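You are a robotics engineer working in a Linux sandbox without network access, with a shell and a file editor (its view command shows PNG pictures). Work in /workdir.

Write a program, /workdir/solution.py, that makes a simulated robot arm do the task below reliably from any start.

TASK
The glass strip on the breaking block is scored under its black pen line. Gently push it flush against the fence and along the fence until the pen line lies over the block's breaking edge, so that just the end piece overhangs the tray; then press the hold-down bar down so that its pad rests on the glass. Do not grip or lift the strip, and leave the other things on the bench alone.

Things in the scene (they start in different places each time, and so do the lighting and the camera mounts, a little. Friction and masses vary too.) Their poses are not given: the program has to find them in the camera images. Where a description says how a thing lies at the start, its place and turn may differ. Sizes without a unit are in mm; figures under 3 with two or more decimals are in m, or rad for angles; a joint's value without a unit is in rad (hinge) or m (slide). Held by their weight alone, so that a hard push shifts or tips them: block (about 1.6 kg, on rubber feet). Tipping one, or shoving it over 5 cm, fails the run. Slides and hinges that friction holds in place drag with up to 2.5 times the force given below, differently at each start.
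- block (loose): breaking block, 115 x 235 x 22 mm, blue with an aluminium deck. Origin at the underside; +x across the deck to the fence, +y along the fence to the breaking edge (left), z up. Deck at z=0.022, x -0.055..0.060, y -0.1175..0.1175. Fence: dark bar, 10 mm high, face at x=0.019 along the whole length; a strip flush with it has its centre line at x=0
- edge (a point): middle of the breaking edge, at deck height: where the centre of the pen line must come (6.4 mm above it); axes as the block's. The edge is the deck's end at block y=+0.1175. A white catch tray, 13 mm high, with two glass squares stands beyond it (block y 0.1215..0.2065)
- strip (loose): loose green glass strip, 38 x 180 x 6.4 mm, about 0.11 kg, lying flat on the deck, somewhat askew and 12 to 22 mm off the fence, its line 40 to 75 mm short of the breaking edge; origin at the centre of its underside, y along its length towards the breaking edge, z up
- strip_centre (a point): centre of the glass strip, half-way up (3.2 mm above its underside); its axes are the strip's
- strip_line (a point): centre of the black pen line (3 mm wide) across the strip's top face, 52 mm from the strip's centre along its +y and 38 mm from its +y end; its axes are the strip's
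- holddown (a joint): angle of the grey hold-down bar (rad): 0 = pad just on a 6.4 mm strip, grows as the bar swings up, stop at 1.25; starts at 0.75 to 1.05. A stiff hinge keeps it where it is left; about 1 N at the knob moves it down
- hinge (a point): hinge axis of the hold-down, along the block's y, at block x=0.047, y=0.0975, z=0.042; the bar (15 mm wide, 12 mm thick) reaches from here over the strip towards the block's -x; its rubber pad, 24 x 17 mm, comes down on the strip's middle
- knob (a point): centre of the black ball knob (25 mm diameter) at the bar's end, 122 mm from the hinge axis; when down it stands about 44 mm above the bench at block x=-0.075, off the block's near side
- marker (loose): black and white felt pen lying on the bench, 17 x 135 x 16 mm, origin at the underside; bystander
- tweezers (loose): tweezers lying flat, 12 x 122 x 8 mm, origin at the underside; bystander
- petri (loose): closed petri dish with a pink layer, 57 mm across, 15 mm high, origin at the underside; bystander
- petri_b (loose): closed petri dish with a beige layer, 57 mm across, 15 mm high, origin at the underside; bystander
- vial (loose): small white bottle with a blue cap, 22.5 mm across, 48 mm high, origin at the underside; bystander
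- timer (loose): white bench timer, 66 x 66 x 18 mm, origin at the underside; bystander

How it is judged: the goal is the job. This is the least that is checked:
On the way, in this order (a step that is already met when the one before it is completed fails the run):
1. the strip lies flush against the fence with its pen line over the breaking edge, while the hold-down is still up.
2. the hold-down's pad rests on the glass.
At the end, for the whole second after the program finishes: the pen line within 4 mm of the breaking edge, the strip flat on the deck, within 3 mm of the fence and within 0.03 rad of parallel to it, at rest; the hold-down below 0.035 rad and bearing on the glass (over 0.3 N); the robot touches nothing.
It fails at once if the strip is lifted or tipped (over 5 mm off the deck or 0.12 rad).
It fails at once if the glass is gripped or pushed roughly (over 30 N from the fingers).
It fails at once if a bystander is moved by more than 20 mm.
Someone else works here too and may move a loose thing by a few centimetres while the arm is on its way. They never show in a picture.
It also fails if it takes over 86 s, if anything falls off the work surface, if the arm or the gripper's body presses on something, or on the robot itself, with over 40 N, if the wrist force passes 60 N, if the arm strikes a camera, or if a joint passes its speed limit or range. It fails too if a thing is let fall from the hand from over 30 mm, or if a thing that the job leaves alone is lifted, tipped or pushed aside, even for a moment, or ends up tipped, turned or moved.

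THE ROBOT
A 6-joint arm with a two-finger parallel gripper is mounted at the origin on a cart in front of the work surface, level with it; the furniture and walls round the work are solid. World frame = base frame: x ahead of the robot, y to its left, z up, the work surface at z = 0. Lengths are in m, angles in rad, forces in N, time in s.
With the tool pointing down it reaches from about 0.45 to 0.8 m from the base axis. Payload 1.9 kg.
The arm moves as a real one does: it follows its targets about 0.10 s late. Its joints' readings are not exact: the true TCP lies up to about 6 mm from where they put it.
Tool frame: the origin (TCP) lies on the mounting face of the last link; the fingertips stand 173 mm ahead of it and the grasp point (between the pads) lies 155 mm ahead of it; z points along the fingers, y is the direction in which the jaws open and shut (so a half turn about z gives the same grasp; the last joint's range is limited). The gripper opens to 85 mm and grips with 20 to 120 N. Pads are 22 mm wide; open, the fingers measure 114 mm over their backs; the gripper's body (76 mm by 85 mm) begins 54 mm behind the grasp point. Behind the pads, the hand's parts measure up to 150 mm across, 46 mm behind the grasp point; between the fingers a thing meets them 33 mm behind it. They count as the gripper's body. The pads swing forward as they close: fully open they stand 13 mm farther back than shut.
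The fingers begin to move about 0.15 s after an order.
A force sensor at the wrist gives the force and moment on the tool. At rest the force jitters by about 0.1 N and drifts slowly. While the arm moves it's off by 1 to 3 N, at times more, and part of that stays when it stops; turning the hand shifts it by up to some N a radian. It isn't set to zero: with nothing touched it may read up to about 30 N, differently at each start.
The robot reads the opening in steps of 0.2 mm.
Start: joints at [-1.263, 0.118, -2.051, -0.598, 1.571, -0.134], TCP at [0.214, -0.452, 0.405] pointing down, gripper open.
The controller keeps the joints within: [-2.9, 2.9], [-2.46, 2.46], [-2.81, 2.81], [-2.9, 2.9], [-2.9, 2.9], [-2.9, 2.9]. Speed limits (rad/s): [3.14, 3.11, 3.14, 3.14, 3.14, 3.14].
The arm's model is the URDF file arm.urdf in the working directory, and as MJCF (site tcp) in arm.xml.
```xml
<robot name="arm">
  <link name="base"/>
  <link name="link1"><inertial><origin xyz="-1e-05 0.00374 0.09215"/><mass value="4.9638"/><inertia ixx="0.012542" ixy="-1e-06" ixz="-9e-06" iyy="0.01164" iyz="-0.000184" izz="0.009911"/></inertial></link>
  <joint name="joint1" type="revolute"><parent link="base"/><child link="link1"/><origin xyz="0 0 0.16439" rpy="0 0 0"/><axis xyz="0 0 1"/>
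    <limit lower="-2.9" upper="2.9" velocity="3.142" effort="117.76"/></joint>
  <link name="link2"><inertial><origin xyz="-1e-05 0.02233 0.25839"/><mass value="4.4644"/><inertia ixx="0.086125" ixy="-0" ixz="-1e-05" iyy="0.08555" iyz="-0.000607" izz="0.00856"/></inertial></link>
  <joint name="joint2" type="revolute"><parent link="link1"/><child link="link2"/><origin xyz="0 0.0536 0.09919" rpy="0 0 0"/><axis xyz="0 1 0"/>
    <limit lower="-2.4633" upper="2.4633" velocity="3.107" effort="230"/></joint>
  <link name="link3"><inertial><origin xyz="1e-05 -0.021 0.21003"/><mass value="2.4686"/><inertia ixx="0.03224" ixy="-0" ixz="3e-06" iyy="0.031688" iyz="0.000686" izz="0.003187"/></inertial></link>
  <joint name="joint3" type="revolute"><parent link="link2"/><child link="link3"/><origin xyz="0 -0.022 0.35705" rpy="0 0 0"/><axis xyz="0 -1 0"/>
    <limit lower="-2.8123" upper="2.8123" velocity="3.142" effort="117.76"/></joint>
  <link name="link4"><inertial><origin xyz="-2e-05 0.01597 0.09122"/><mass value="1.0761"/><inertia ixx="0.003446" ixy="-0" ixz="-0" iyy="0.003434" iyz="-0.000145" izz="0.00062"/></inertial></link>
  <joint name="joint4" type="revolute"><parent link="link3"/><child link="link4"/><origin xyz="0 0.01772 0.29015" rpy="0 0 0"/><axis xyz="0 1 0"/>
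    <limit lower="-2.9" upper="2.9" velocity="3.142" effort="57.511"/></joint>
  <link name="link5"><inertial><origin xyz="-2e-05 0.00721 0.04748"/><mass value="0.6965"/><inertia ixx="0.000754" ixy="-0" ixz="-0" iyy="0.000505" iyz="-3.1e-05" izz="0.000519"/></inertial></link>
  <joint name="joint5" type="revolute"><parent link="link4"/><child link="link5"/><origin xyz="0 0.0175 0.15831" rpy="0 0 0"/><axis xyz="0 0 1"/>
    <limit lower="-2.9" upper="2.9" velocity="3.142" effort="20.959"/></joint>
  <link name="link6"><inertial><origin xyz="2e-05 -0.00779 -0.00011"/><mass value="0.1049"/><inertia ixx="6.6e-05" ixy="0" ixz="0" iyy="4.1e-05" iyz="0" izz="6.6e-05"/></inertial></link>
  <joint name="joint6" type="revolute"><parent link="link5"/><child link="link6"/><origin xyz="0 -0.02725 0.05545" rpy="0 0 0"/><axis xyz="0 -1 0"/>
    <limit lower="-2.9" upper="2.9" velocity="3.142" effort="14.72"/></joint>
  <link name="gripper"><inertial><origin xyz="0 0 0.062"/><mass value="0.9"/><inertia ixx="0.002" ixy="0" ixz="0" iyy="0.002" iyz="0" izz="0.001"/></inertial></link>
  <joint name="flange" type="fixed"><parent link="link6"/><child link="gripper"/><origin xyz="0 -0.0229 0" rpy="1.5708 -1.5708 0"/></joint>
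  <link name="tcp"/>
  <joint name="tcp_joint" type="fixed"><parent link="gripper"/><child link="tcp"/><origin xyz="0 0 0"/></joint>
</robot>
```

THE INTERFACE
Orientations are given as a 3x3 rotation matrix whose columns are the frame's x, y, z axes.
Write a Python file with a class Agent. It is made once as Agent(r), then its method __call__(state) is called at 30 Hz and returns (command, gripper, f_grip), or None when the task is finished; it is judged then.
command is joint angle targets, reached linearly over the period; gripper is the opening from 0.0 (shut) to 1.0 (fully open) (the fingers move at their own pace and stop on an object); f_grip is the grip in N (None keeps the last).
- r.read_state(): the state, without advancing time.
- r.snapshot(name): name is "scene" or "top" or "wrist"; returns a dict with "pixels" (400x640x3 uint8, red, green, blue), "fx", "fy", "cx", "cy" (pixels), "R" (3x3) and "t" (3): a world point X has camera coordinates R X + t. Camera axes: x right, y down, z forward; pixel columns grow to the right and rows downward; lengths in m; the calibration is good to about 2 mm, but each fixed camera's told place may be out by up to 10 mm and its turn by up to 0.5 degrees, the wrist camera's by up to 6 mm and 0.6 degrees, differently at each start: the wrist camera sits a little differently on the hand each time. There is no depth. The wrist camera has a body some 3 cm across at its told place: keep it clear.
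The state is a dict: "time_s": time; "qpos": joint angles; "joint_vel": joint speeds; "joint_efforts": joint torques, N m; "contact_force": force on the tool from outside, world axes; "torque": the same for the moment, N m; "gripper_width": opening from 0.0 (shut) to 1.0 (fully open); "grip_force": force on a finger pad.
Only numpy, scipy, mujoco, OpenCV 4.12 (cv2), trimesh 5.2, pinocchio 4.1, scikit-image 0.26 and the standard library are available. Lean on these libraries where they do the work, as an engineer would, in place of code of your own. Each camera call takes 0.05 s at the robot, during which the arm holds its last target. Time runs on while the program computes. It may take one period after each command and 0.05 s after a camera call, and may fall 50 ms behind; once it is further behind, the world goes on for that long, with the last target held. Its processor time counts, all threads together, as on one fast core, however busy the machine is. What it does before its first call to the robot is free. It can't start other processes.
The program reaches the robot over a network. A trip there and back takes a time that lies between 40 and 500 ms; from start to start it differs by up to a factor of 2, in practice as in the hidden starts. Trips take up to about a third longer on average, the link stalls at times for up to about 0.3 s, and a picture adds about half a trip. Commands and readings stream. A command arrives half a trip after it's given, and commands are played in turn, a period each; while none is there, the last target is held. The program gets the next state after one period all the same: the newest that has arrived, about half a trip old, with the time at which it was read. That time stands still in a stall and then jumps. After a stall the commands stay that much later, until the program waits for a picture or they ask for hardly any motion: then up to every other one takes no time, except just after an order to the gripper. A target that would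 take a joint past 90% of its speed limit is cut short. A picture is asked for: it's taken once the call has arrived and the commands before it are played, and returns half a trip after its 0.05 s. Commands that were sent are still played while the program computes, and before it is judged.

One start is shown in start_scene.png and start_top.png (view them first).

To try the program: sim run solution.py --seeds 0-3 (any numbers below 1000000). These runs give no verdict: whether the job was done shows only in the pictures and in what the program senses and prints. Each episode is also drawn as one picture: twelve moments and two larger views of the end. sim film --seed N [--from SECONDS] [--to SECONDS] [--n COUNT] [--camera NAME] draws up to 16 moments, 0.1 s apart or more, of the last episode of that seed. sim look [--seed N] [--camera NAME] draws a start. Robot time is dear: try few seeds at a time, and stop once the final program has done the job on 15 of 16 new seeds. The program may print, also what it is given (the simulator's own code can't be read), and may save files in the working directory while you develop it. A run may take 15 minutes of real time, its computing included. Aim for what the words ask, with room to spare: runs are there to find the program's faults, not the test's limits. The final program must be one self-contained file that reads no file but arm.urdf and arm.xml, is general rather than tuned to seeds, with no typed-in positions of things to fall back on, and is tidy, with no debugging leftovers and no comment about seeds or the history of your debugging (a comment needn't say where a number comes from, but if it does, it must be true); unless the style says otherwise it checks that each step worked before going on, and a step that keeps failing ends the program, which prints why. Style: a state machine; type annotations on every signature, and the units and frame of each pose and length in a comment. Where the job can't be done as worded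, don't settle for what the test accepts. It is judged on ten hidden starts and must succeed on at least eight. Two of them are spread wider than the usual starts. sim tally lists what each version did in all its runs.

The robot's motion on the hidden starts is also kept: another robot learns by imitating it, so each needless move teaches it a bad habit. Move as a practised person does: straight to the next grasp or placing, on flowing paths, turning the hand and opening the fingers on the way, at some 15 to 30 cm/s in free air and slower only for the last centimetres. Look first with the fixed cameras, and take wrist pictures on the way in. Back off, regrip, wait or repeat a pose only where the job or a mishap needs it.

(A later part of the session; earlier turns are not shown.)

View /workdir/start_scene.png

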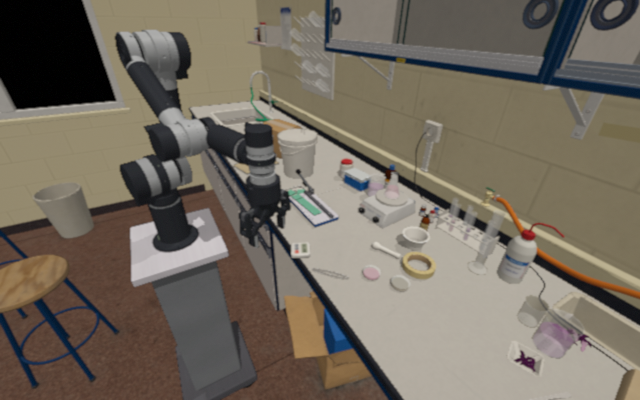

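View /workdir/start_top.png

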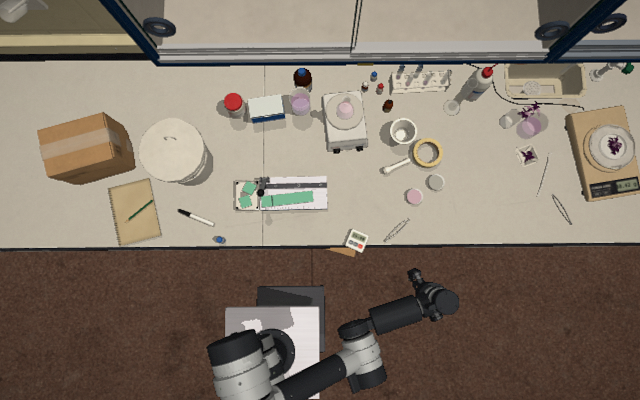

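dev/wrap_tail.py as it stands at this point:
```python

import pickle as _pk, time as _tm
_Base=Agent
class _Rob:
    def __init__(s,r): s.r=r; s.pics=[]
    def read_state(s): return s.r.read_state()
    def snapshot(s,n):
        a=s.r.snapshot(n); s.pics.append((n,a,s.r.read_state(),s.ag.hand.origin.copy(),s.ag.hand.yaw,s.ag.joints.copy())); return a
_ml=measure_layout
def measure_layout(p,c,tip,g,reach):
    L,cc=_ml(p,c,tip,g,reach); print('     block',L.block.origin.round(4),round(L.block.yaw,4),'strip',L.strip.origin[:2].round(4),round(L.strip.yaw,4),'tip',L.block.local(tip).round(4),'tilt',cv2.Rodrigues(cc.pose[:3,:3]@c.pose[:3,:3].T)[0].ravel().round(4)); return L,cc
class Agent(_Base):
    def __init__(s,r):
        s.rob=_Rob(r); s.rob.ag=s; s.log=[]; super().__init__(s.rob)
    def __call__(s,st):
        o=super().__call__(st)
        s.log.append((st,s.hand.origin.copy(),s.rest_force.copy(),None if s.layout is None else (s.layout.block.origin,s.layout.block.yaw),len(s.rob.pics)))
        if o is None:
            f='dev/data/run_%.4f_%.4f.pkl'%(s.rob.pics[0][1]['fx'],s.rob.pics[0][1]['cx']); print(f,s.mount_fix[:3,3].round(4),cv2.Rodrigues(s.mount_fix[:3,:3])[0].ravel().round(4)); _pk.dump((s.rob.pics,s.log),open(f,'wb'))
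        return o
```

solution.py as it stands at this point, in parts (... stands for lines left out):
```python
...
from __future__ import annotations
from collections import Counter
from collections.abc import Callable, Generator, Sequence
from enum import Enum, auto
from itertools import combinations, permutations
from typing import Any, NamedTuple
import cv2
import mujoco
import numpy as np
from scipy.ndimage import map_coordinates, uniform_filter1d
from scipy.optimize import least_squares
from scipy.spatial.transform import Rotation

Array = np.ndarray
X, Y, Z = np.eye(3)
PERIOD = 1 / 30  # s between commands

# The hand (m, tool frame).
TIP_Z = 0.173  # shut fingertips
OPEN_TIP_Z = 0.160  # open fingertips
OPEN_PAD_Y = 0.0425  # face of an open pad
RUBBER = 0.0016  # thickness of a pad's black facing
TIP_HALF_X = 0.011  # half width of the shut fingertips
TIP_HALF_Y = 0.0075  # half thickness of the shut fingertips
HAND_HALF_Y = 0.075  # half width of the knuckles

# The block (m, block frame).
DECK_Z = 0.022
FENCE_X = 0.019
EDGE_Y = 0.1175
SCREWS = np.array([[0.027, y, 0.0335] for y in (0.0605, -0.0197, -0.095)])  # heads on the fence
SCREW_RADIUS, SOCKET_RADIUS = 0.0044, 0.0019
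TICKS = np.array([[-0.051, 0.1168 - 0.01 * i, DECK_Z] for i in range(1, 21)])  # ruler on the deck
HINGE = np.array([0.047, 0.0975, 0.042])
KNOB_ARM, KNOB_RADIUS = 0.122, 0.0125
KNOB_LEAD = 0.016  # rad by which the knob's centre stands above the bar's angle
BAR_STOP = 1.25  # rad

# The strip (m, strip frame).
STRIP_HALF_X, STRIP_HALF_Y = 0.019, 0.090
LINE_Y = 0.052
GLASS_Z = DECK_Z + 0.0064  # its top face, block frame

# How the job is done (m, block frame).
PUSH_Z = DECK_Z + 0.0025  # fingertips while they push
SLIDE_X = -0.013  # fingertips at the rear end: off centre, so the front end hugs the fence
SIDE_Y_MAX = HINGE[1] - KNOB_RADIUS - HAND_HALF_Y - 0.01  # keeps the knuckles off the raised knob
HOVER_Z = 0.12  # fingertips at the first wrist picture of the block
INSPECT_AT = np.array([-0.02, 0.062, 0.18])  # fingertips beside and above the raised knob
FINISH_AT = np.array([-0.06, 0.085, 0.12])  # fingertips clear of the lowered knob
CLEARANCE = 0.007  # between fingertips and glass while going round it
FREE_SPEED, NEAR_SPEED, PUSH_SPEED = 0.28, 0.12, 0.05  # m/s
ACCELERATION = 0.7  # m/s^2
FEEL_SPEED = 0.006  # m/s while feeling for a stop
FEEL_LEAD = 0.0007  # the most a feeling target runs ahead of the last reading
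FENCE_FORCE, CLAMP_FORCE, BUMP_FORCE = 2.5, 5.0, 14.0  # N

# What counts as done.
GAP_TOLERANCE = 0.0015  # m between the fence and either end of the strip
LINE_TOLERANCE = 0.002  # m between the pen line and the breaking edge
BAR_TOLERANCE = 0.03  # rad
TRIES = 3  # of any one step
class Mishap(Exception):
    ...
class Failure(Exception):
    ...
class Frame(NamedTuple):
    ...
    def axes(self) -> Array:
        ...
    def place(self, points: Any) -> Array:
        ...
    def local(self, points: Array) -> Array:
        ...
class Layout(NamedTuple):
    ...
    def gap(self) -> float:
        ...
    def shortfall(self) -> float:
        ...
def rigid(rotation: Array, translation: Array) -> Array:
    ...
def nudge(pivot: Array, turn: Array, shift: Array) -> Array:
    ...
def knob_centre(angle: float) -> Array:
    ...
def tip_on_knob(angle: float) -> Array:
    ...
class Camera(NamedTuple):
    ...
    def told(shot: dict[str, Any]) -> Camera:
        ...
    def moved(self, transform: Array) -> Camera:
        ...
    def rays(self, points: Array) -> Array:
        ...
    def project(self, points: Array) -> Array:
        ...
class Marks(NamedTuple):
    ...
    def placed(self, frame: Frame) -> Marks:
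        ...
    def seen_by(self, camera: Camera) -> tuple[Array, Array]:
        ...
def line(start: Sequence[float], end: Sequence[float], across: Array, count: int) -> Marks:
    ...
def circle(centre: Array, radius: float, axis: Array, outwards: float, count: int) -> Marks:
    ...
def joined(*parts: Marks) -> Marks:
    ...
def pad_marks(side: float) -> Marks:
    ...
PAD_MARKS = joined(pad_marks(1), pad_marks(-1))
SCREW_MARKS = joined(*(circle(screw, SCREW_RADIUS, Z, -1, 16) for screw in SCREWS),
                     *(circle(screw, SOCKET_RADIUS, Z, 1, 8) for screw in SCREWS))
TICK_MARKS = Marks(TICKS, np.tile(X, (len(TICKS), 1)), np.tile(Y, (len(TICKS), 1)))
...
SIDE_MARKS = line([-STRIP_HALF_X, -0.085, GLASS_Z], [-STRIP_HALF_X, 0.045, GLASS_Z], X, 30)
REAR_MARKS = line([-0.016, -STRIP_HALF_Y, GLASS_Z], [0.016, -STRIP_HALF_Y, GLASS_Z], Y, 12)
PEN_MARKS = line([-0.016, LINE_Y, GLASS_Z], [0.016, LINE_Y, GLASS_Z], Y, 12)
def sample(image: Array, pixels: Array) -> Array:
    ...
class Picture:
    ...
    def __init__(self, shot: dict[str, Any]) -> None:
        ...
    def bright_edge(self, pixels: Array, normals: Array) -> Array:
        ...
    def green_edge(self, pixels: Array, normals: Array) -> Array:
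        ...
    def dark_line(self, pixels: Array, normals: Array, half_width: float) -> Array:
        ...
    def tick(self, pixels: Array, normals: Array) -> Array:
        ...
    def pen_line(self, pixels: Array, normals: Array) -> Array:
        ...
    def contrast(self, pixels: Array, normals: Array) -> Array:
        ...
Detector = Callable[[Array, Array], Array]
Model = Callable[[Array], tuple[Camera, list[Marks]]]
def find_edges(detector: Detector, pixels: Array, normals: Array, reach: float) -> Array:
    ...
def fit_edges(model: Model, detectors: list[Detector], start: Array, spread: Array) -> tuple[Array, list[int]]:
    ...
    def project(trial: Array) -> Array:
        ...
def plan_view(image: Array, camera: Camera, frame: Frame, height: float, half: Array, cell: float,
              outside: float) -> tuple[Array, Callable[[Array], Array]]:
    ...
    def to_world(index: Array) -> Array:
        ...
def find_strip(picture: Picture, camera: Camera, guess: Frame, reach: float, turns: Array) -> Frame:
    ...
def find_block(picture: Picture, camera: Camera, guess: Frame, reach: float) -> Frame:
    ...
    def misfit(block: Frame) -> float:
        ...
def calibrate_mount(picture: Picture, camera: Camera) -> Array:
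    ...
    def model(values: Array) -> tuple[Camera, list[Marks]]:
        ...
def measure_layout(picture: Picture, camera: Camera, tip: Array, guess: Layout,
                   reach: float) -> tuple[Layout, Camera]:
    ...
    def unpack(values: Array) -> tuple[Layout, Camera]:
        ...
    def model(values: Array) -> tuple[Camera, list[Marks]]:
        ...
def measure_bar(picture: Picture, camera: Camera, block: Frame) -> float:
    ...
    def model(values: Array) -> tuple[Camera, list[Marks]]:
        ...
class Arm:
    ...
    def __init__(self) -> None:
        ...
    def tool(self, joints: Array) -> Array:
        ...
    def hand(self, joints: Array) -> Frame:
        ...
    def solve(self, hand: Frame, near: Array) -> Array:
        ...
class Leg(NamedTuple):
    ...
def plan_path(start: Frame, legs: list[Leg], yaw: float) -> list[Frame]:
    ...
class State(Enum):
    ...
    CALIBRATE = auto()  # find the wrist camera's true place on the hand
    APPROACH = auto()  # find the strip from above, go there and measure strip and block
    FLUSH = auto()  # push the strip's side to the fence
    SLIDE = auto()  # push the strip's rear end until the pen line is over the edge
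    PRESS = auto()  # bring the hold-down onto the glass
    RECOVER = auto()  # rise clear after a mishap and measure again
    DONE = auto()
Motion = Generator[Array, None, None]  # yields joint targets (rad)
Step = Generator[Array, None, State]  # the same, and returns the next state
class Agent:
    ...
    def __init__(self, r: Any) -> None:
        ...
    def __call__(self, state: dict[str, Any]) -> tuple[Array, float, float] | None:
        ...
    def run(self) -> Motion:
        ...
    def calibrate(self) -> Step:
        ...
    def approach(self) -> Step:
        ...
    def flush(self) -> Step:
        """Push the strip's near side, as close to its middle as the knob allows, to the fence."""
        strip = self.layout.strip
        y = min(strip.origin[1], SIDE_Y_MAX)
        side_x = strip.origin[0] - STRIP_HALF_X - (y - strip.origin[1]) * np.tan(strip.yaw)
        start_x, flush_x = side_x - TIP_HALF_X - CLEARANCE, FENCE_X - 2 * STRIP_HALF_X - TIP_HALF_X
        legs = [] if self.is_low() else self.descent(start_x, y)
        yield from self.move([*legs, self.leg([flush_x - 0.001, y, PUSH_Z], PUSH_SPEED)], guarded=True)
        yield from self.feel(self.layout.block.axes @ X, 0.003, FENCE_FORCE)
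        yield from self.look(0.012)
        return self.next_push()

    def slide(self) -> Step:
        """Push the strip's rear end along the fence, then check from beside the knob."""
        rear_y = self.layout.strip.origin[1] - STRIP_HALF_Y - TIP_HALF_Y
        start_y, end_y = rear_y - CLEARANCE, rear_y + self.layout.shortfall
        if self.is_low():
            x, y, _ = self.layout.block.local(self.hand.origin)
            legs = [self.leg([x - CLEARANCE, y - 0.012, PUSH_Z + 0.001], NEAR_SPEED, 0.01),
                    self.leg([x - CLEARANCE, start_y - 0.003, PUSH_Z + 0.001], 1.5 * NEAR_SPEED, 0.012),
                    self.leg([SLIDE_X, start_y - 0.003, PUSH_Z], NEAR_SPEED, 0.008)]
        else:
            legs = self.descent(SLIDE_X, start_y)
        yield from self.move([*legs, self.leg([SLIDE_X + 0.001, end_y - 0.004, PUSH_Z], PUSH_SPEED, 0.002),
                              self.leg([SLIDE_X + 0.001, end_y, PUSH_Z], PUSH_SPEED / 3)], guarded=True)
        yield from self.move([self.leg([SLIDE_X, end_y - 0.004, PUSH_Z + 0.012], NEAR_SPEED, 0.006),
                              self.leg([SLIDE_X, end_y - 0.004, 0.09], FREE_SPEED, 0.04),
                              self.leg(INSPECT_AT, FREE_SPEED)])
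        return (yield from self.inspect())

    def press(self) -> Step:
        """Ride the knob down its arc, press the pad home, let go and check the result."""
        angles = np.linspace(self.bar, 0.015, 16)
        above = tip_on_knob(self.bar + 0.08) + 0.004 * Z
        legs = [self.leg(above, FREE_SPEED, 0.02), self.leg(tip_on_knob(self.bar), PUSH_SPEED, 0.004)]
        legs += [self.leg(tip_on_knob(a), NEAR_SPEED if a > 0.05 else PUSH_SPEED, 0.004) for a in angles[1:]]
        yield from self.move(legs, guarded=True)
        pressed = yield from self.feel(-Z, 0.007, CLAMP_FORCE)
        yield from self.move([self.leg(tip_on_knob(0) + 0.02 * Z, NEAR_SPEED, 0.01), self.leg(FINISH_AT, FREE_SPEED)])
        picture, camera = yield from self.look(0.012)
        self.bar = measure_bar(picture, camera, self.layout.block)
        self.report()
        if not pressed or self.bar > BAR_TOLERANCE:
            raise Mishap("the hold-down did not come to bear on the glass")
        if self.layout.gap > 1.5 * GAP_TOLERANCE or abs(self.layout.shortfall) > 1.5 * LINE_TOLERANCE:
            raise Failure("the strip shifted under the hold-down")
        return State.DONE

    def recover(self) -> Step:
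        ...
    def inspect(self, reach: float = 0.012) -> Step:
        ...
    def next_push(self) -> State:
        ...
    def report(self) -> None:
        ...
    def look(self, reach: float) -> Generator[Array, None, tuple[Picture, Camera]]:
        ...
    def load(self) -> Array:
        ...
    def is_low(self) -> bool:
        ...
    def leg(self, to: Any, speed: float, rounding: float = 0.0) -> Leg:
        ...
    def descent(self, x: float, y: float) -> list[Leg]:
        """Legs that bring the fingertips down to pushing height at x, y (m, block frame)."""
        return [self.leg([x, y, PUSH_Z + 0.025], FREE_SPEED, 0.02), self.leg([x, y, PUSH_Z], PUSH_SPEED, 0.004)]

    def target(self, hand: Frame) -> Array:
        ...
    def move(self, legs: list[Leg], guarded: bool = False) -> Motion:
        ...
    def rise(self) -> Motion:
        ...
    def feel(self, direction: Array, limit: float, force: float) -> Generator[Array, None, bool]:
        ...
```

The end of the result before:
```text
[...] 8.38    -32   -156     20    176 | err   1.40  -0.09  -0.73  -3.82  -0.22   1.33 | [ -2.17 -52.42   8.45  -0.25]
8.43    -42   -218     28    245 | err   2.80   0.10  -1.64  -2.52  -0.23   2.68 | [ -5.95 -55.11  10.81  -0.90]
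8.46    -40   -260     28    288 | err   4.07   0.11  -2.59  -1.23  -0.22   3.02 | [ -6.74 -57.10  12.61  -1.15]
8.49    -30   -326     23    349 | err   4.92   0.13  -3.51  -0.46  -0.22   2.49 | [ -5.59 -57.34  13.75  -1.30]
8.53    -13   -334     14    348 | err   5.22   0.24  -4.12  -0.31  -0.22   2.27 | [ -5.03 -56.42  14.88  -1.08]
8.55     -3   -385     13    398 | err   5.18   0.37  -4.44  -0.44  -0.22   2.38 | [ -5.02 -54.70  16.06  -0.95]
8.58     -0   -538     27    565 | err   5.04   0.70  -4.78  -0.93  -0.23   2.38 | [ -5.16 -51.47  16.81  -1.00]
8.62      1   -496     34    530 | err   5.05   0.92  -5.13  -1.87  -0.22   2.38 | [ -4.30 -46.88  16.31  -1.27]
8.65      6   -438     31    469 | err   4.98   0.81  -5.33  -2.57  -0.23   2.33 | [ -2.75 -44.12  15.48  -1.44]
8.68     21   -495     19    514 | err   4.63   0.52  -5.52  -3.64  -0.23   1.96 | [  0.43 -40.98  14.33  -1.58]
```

```bash
cd /workdir; cat > /tmp/ed.py <<'E'
s=open('solution.py').read()
a=s.index("        if self.is_low():\n            x, y, _"); b=s.index("        return (yield from self.inspect())")
s=s[:a]+'''        if self.is_low():
            x, y, _ = self.layout.block.local(self.hand.origin)
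            legs = [self.leg([x - CLEARANCE, y - 0.008, PUSH_Z + 0.003], NEAR_SPEED, 0.008),
                    self.leg([x - CLEARANCE, y - 0.03, HOP_Z], FREE_SPEED, 0.015),
                    self.leg([SLIDE_X, start_y - 0.002, HOP_Z], FREE_SPEED, 0.012),
                    self.leg([SLIDE_X, start_y, PUSH_Z], TOUCH_SPEED, 0.003)]
        else:
            legs = self.descent(SLIDE_X, start_y)
        yield from self.move([*legs, self.leg([SLIDE_X, rear_y, PUSH_Z], TOUCH_SPEED, 0.002),
                              self.leg([SLIDE_X + 0.001, end_y - 0.003, PUSH_Z], PUSH_SPEED, 0.001),
                              self.leg([SLIDE_X + 0.001, end_y, PUSH_Z], TOUCH_SPEED / 2)], guarded=True)
        yield from self.move([self.leg([SLIDE_X, end_y - 0.009, PUSH_Z + 0.009], PUSH_SPEED, 0.006),
                              self.leg([SLIDE_X, end_y - 0.009, 0.09], FREE_SPEED, 0.04),
                              self.leg(INSPECT_AT, FREE_SPEED)])
'''+s[b:]
s=s.replace("FREE_SPEED, NEAR_SPEED, PUSH_SPEED = 0.28, 0.12, 0.05  # m/s","FREE_SPEED, NEAR_SPEED, PUSH_SPEED, TOUCH_SPEED = 0.28, 0.12, 0.05, 0.035  # m/s")
s=s.replace("PUSH_Z = DECK_Z + 0.0025  # fingertips while they push\n","PUSH_Z = DECK_Z + 0.003  # fingertips while they push\nHOP_Z = GLASS_Z + 0.01  # fingertips while they cross the strip's corner\n")
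s=s.replace("FEEL_LEAD = 0.0007","FEEL_LEAD = 0.0005").replace("2.5, 5.0, 14.0","2.5, 4.5, 14.0")
s=s.replace('''return [self.leg([x, y, PUSH_Z + 0.025], FREE_SPEED, 0.02), self.leg([x, y, PUSH_Z], PUSH_SPEED, 0.004)]''','''return [self.leg([x, y, PUSH_Z + 0.025], FREE_SPEED, 0.015),
                self.leg([x, y, PUSH_Z + 0.008], 1.5 * PUSH_SPEED, 0.002),
                self.leg([x, y, PUSH_Z], TOUCH_SPEED, 0.003)]''')
s=s.replace("self.leg([flush_x - 0.001, y, PUSH_Z], PUSH_SPEED)","self.leg([flush_x - 0.001, y, PUSH_Z], TOUCH_SPEED)")
open('solution.py','w').write(s)
E
python /tmp/ed.py
cat > dev/touch_tail.py <<'E'
_A2=Agent
class Agent(_A2):
    def slide(s):
        if not hasattr(s,'did'):
            s.did=1
            x,y,z=s.layout.block.local(s.hand.origin); B=s.layout.block
            yield from s.move([s.leg([x-.008,y,z+.002],.03)])
            for i in range(15): yield s.joints
            f0=s.reading['contact_force'].copy(); h=s.hand; out=[]
            for i in range(200):
                zz=B.local(s.arm.hand(s.reading['qpos']).origin)[2]; f=(s.reading['contact_force']-f0)[2]; out.append((round(float(zz*1e3),2),round(float(f),1)))
                if f>3: break
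                yield s.target(Frame(h.origin-Z*i*.00005,h.yaw))
            print('TOUCH',out[-16::2])
            yield from s.move([s.leg([x-.002,y,PUSH_Z],.03)])
        return (yield from super().slide())
E
cat solution.py dev/wrap_tail.py dev/touch_tail.py > dev/touch.py; sim run dev/touch.py --seeds 2-5
```

```text
seed 2: ran (19.32 s, 0.11 s of it while the program computed)
  peaks (forces smoothed over 0.04 s; joint_speed as a share of its limit): {'wrist_N': 10.34, 'joint_speed': 0.24}
  printed:
         block [ 0.5798 -0.0644  0.0023] -0.2388 strip [-0.0155  0.0164] -0.0885 tip [-0.0312  0.01    0.1177] tilt [-0.0083  0.0001  0.    ]
      2.9 s: gap to fence 23.5 mm, line short of edge 49.3 mm, hold-down 1.250 rad
         block [ 0.5792 -0.0635  0.0018] -0.2386 strip [0.0003 0.0181] -0.0011 tip [-0.0292 -0.0008  0.0254] tilt [-0.0081  0.0024  0.    ]
      5.3 s: gap to fence -0.2 mm, line short of edge 47.4 mm, hold-down 1.250 rad
    TOUCH [(23.99, 0.3), (23.89, -0.0), (23.78, -0.0), (23.69, 0.2), (23.57, -0.2), (23.47, -0.1), (23.41, 1.2), (23.37, 2.6)]
         block [ 0.5801 -0.0656  0.0035] -0.2387 strip [0.0001 0.065 ] -0.0067 tip [-0.0214  0.0639  0.1783] tilt [-0.0136  0.0023  0.    ]
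     13.9 s: gap to fence 0.5 mm, line short of edge 0.5 mm, hold-down 0.816 rad
         block [ 0.58   -0.0641  0.0032] -0.2397 strip [-0.0002  0.0651] -0.0056 tip [-0.0596  0.0835  0.1203] tilt [-0.0094  0.0041  0.    ]
     17.9 s: gap to fence 0.7 mm, line short of edge 0.4 mm, hold-down 0.002 rad
    Done.
    dev/data/run_445.2429_322.5919.pkl [-0.0003 -0.0044 -0.0015] [-0.0016 -0.0035 -0.005 ]
seed 3: ran (19.15 s)
  peaks (forces smoothed over 0.04 s; joint_speed as a share of its limit): {'wrist_N': 12.46, 'joint_speed': 0.21}
  printed:
         block [ 0.5935 -0.2216  0.0022] 0.0565 strip [-0.0211  0.0062] -0.0698 tip [-0.045  -0.0107  0.1178] tilt [-0.0031 -0.0058  0.    ]
      2.4 s: gap to fence 27.4 mm, line short of edge 59.4 mm, hold-down 1.250 rad
         block [ 0.5928 -0.2209  0.0021] 0.0567 strip [0.0001 0.0073] 0.0008 tip [-0.0292 -0.0007  0.0251] tilt [-0.0027 -0.0042 -0.    ]
      5.0 s: gap to fence -0.1 mm, line short of edge 58.2 mm, hold-down 1.250 rad
    TOUCH [(24.03, 0.1), (23.92, 0.1), (23.82, 0.1), (23.71, 0.3), (23.62, 0.1), (23.5, -0.1), (23.43, 1.0), (23.4, 2.7)]
         block [ 0.5947 -0.2223  0.0033] 0.0576 strip [-0.0001  0.065 ] 0.0053 tip [-0.0217  0.0635  0.1788] tilt [-0.0062 -0.0039 -0.    ]
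     13.6 s: gap to fence 0.6 mm, line short of edge 0.5 mm, hold-down 0.956 rad
         block [ 0.5942 -0.2211  0.0028] 0.0575 strip [-0.0001  0.0651] 0.0045 tip [-0.0596  0.0838  0.1204] tilt [-0.0016 -0.     -0.    ]
     17.7 s: gap to fence 0.5 mm, line short of edge 0.4 mm, hold-down 0.007 rad
    Done.
    dev/data/run_445.2429_322.5919.pkl [-0.0007 -0.0005  0.0029] [0.0002 0.0048 0.0005]
seed 4: ran (19.79 s, 0.15 s of it while the program computed)
  peaks (forces smoothed over 0.04 s; joint_speed as a share of its limit): {'wrist_N': 10.66, 'joint_speed': 0.2}
  printed:
         block [ 0.5942 -0.1781  0.0021] -0.2432 strip [-0.0157  0.0042] -0.0667 tip [-0.0496 -0.0064  0.1179] tilt [-0.009  -0.0016  0.    ]
      2.5 s: gap to fence 21.7 mm, line short of edge 61.4 mm, hold-down 1.250 rad
         block [ 0.5938 -0.177   0.0019] -0.243 strip [0.0002 0.0053] 0.0006 tip [-0.0292 -0.001   0.0252] tilt [-0.0066 -0.0003  0.    ]
      5.2 s: gap to fence -0.1 mm, line short of edge 60.2 mm, hold-down 1.250 rad
    TOUCH [(24.11, 0.2), (24.01, -0.2), (23.9, 0.2), (23.8, 0.0), (23.68, 0.1), (23.59, -0.0), (23.52, 1.1), (23.49, 2.8)]
         block [ 0.5947 -0.1795  0.0037] -0.2424 strip [0.0001 0.0653] -0.0023 tip [-0.0214  0.0642  0.1782] tilt [-0.0133  0.0029 -0.    ]
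     13.9 s: gap to fence 0.1 mm, line short of edge 0.2 mm, hold-down 1.001 rad
         block [ 0.5949 -0.1774  0.0026] -0.2426 strip [-0.      0.0652] -0.0012 tip [-0.0597  0.0829  0.121 ] tilt [-0.0039  0.0043 -0.    ]
     18.2 s: gap to fence 0.1 mm, line short of edge 0.3 mm, hold-down 0.006 rad
    Done.
    dev/data/run_445.2429_322.5919.pkl [ 0.0001  0.0022 -0.0037] [0.0002 0.0014 0.0044]
seed 5: ran (19.37 s, 0.05 s of it while the program computed)
  peaks (forces smoothed over 0.04 s; joint_speed as a share of its limit): {'wrist_N': 10.5, 'joint_speed': 0.29}
  printed:
         block [ 0.5064 -0.0145  0.0016] -0.1198 strip [-0.0214  0.0045] -0.0895 tip [-0.0451 -0.006   0.1184] tilt [-0.0086 -0.0004  0.    ]
      2.8 s: gap to fence 29.5 mm, line short of edge 61.2 mm, hold-down 1.250 rad
         block [ 0.5059 -0.0134  0.0012] -0.1197 strip [0.0002 0.0063] 0.0012 tip [-0.0293 -0.0011  0.0254] tilt [-0.0067  0.001  -0.    ]
      5.5 s: gap to fence -0.0 mm, line short of edge 59.2 mm, hold-down 1.250 rad
    TOUCH [(24.14, 0.2), (24.03, 0.3), (23.93, 0.2), (23.82, 0.0), (23.72, 0.2), (23.61, -0.1), (23.52, 0.5), (23.47, 2.4)]
         block [ 0.5071 -0.0149  0.0023] -0.119 strip [-0.0003  0.0652] -0.0075 tip [-0.0213  0.0634  0.1789] tilt [-0.0082  0.002   0.    ]
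     14.2 s: gap to fence 1.0 mm, line short of edge 0.3 mm, hold-down 0.742 rad
         block [ 0.5069 -0.0135  0.0023] -0.1194 strip [-0.0004  0.0653] -0.0078 tip [-0.0597  0.0836  0.1201] tilt [-0.0057  0.0064 -0.    ]
     17.9 s: gap to fence 1.1 mm, line short of edge 0.2 mm, hold-down 0.008 rad
    Done.
    dev/data/run_445.2429_322.5919.pkl [-0.0018  0.0042 -0.0008] [-0.002   0.0026 -0.0067]
seed 2 drawn, picture: /workdir/pics/film_6_2.png
seed 3 drawn, picture: /workdir/pics/film_6_3.png
seed 4 drawn, picture: /workdir/pics/film_6_4.png
seed 5 drawn, picture: /workdir/pics/film_6_5.png
4 run
```

```bash
cd /workdir; cat > /tmp/ed.py <<'E'
s=open('solution.py').read()
s=s.replace("TIP_Z = 0.173  # shut fingertips\nOPEN_TIP_Z = 0.160  # open fingertips","TIP_Z = 0.1745  # shut fingertips, as found by touching the deck after calibrate_mount\nOPEN_TIP_Z = 0.160  # open fingertips")
s=s.replace("TIP_HALF_Y = 0.0075","TIP_HALF_Y = 0.007").replace("PUSH_Z = DECK_Z + 0.003 ","PUSH_Z = DECK_Z + 0.0026 ")
s=s.replace("SLIDE_X = -0.013  # fingertips at the rear end: off centre, so the front end hugs the fence\n","SLIDE_X = -0.018  # fingertips at the rear end: off centre, so the front end hugs the fence\nSLIDE_DRIFT = 0.003  # their drift towards the fence while sliding, so the rear end hugs it too\n")
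s=s.replace("SLIDE_X + 0.001,","SLIDE_X + SLIDE_DRIFT,").replace("[SLIDE_X, end_y - 0.009","[SLIDE_X + SLIDE_DRIFT, end_y - 0.009")
s=s.replace("np.linspace(self.bar, 0.015, 16)","np.linspace(self.bar, 0.006, 16)")
open('solution.py','w').write(s)
s=open('dev/wrap_tail.py').read()
s=s.replace("'dev/data/run_%.4f_%.4f.pkl'%(s.rob.pics[0][1]['fx'],s.rob.pics[0][1]['cx'])","'dev/data/run_%d.pkl'%(s.rob.pics[1][1]['t'][0]*1e6%1e5)")
open('dev/wrap_tail.py','w').write(s)
E
python /tmp/ed.py; cat solution.py dev/wrap_tail.py > dev/logged.py; sim run dev/logged.py --seeds 6-11
```

```text
seed 6: ran (15.67 s, 0.11 s of it while the program computed)
  peaks (forces smoothed over 0.04 s; joint_speed as a share of its limit): {'wrist_N': 8.26, 'joint_speed': 0.19}
  printed:
         block [ 0.6505 -0.0412  0.0023] -0.0684 strip [-0.0118  0.0132] -0.0336 tip [-0.0354 -0.0019  0.1177] tilt [-0.0074 -0.0013  0.    ]
      3.1 s: gap to fence 14.8 mm, line short of edge 52.3 mm, hold-down 1.250 rad
         block [ 0.6499 -0.0403  0.0022] -0.0682 strip [0.0003 0.0138] -0.0003 tip [-0.0292 -0.0009  0.0247] tilt [-0.0074 -0.0001 -0.    ]
      5.5 s: gap to fence -0.3 mm, line short of edge 51.7 mm, hold-down 1.250 rad
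         block [ 0.651  -0.0422  0.0034] -0.0685 strip [0.0003 0.0657] 0.0011 tip [-0.0213  0.0638  0.1787] tilt [-0.0116 -0.0002  0.    ]
      9.9 s: gap to fence -0.2 mm, line short of edge -0.2 mm, hold-down 0.939 rad
         block [ 0.6508 -0.0406  0.003 ] -0.0692 strip [0.0001 0.0657] 0.0008 tip [-0.0597  0.0834  0.1205] tilt [-0.0062  0.0033  0.    ]
     14.2 s: gap to fence -0.0 mm, line short of edge -0.2 mm, hold-down 0.007 rad
    Done.
    dev/data/run_2650.pkl [-0.002  -0.0014  0.0045] [0.0007 0.0029 0.0025]
seed 7: ran (16.01 s, 0.06 s of it while the program computed)
  peaks (forces smoothed over 0.04 s; joint_speed as a share of its limit): {'wrist_N': 9.34, 'joint_speed': 0.29}
  printed:
         block [ 0.4949 -0.1042  0.0018] -0.1577 strip [-0.0189  0.0216] 0.065 tip [-0.0374  0.009   0.1182] tilt [-0.0077 -0.0042  0.    ]
      2.6 s: gap to fence 24.8 mm, line short of edge 44.0 mm, hold-down 1.250 rad
         block [ 0.4943 -0.1032  0.0013] -0.1577 strip [0.0002 0.0207] -0.0006 tip [-0.029  -0.0009  0.0251] tilt [-0.0074 -0.0027  0.    ]
      5.3 s: gap to fence -0.1 mm, line short of edge 44.8 mm, hold-down 1.250 rad
         block [ 0.4953 -0.1053  0.0032] -0.1578 strip [0.0001 0.0658] 0.0022 tip [-0.0214  0.0639  0.1781] tilt [-0.0132 -0.0017  0.    ]
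      9.5 s: gap to fence 0.1 mm, line short of edge -0.3 mm, hold-down 0.977 rad
         block [ 0.4952 -0.1034  0.0023] -0.1579 strip [0.0001 0.0658] 0.0023 tip [-0.0596  0.0832  0.1209] tilt [-0.0063  0.0021 -0.    ]
     14.5 s: gap to fence 0.1 mm, line short of edge -0.3 mm, hold-down 0.006 rad
    Done.
    dev/data/run_8173.pkl [ 0.0025 -0.0006  0.0018] [ 0.0007 -0.0032  0.0042]
seed 8: ran (15.24 s, 0.12 s of it while the program computed)
  peaks (forces smoothed over 0.04 s; joint_speed as a share of its limit): {'wrist_N': 11.37, 'joint_speed': 0.31}
  printed:
         block [ 0.5037 -0.0457  0.0016] 0.1786 strip [-0.0131  0.0047] -0.0265 tip [-0.0373 -0.0111  0.1184] tilt [-0.004  -0.0054 -0.    ]
      2.7 s: gap to fence 15.5 mm, line short of edge 60.8 mm, hold-down 1.250 rad
         block [ 0.5029 -0.045   0.0012] 0.1788 strip [0.0002 0.005 ] 0.0005 tip [-0.0288 -0.0009  0.025 ] tilt [-0.0044 -0.003   0.    ]
      5.0 s: gap to fence -0.2 mm, line short of edge 60.5 mm, hold-down 1.250 rad
         block [ 0.505  -0.046   0.0028] 0.1787 strip [0.0002 0.0655] 0.0005 tip [-0.0219  0.0633  0.1784] tilt [-0.0072 -0.006   0.    ]
      9.6 s: gap to fence -0.1 mm, line short of edge -0.0 mm, hold-down 0.758 rad
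         block [ 0.5039 -0.045   0.0021] 0.1783 strip [-0.      0.0657] 0.0023 tip [-0.0591  0.0838  0.1207] tilt [-0.0039  0.0019 -0.    ]
     13.8 s: gap to fence 0.2 mm, line short of edge -0.2 mm, hold-down 0.006 rad
    Done.
    dev/data/run_27845.pkl [ 0.0028 -0.002   0.0014] [-0.0005 -0.0047 -0.0056]
seed 9: ran (15.05 s, 0.12 s of it while the program computed)
  peaks (forces smoothed over 0.04 s; joint_speed as a share of its limit): {'wrist_N': 8.34, 'joint_speed': 0.27}
  printed:
         block [ 0.5296 -0.1758  0.002 ] 0.1735 strip [-0.0145  0.0232] 0.0837 tip [-0.0243  0.0121  0.118 ] tilt [-0.0017 -0.0029 -0.    ]
      2.6 s: gap to fence 22.1 mm, line short of edge 42.5 mm, hold-down 1.250 rad
         block [ 0.5288 -0.1751  0.0018] 0.1739 strip [0.0003 0.0237] -0.0003 tip [-0.0292 -0.0008  0.0249] tilt [-0.0013 -0.003  -0.    ]
      5.1 s: gap to fence -0.3 mm, line short of edge 41.8 mm, hold-down 1.250 rad
         block [ 0.5305 -0.1763  0.003 ] 0.1743 strip [0.0003 0.0656] -0.0003 tip [-0.0214  0.0635  0.1788] tilt [-0.0049 -0.0016 -0.    ]
      9.2 s: gap to fence -0.2 mm, line short of edge -0.1 mm, hold-down 0.741 rad
         block [ 0.53   -0.1752  0.0025] 0.1738 strip [0.     0.0656] 0.0008 tip [-0.0598  0.0838  0.1205] tilt [-0.0004  0.002  -0.    ]
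     13.5 s: gap to fence 0.1 mm, line short of edge -0.1 mm, hold-down 0.007 rad
    Done.
    dev/data/run_40392.pkl [-0.0021 -0.0015  0.0021] [-0.0068 -0.0007 -0.001 ]
seed 10: ran (18.08 s)
  peaks (forces smoothed over 0.04 s; joint_speed as a share of its limit): {'wrist_N': 18.52, 'joint_speed': 0.21}
  printed:
         block [ 0.5623 -0.2436  0.002 ] -0.2026 strip [-0.0167 -0.0042] 0.0702 tip [-0.0415 -0.0127  0.118 ] tilt [-0.0066 -0.0024 -0.    ]
      2.4 s: gap to fence 23.1 mm, line short of edge 69.8 mm, hold-down 1.250 rad
         block [ 0.5619 -0.2425  0.0018] -0.2021 strip [ 0.0003 -0.0054] 0.0014 tip [-0.0292 -0.0051  0.0247] tilt [-0.005  -0.0012  0.    ]
      5.0 s: gap to fence -0.1 mm, line short of edge 70.9 mm, hold-down 1.250 rad
         block [ 0.5633 -0.2444  0.003 ] -0.2021 strip [0.0003 0.0657] 0.0012 tip [-0.0217  0.0636  0.1789] tilt [-0.0089  0.0001 -0.    ]
      9.8 s: gap to fence -0.2 mm, line short of edge -0.2 mm, hold-down 0.858 rad
    PRESS: the fingers met something unexpected
         block [ 0.5632 -0.2443  0.0028] -0.2022 strip [0.0002 0.0656] 0.0021 tip [-0.0199  0.0619  0.1802] tilt [-0.008   0.0003  0.    ]
     12.4 s: gap to fence -0.1 mm, line short of edge -0.1 mm, hold-down 0.591 rad
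         block [ 0.563  -0.243   0.0028] -0.2024 strip [0.0002 0.0657] 0.0013 tip [-0.0596  0.0838  0.12  ] tilt [-0.0045  0.0042 -0.    ]
     16.5 s: gap to fence -0.0 mm, line short of edge -0.2 mm, hold-down 0.006 rad
    Done.
    dev/data/run_22454.pkl [ 0.0034 -0.003  -0.0032] [-0.0013  0.0044  0.0019]
seed 11: ran (15.2 s)
  peaks (forces smoothed over 0.04 s; joint_speed as a share of its limit): {'wrist_N': 11.92, 'joint_speed': 0.25}
  printed:
         block [ 0.5358 -0.0137  0.0022] -0.275 strip [-0.0204  0.0235] -0.0737 tip [-0.0571  0.0062  0.1178] tilt [-0.0092  0.0012  0.    ]
      2.8 s: gap to fence 27.0 mm, line short of edge 42.2 mm, hold-down 1.250 rad
         block [ 0.5352 -0.0128  0.0015] -0.2749 strip [0.0003 0.0251] -0.0002 tip [-0.0286 -0.0008  0.0253] tilt [-0.0089  0.0036  0.    ]
      5.4 s: gap to fence -0.3 mm, line short of edge 40.4 mm, hold-down 1.250 rad
         block [ 0.5364 -0.0146  0.0029] -0.2746 strip [0.0002 0.0655] -0.0004 tip [-0.0216  0.0635  0.1786] tilt [-0.0115  0.0003 -0.    ]
      9.5 s: gap to fence -0.2 mm, line short of edge -0.0 mm, hold-down 1.015 rad
         block [ 0.5361 -0.0133  0.003 ] -0.2754 strip [0.0001 0.0657] 0.001 tip [-0.0594  0.0838  0.1199] tilt [-0.0093  0.0051 -0.    ]
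     13.7 s: gap to fence 0.0 mm, line short of edge -0.2 mm, hold-down 0.002 rad
    Done.
    dev/data/run_23187.pkl [-0.0006 -0.0042 -0.0028] [ 0.     -0.0064 -0.0039]
seed 6 drawn, picture: /workdir/pics/film_12_6.png
seed 7 drawn, picture: /workdir/pics/film_12_7.png
seed 8 drawn, picture: /workdir/pics/film_12_8.png
seed 9 drawn, picture: /workdir/pics/film_12_9.png
seed 10 drawn, picture: /workdir/pics/film_12_10.png
seed 11 drawn, picture: /workdir/pics/film_12_11.png
6 run
```

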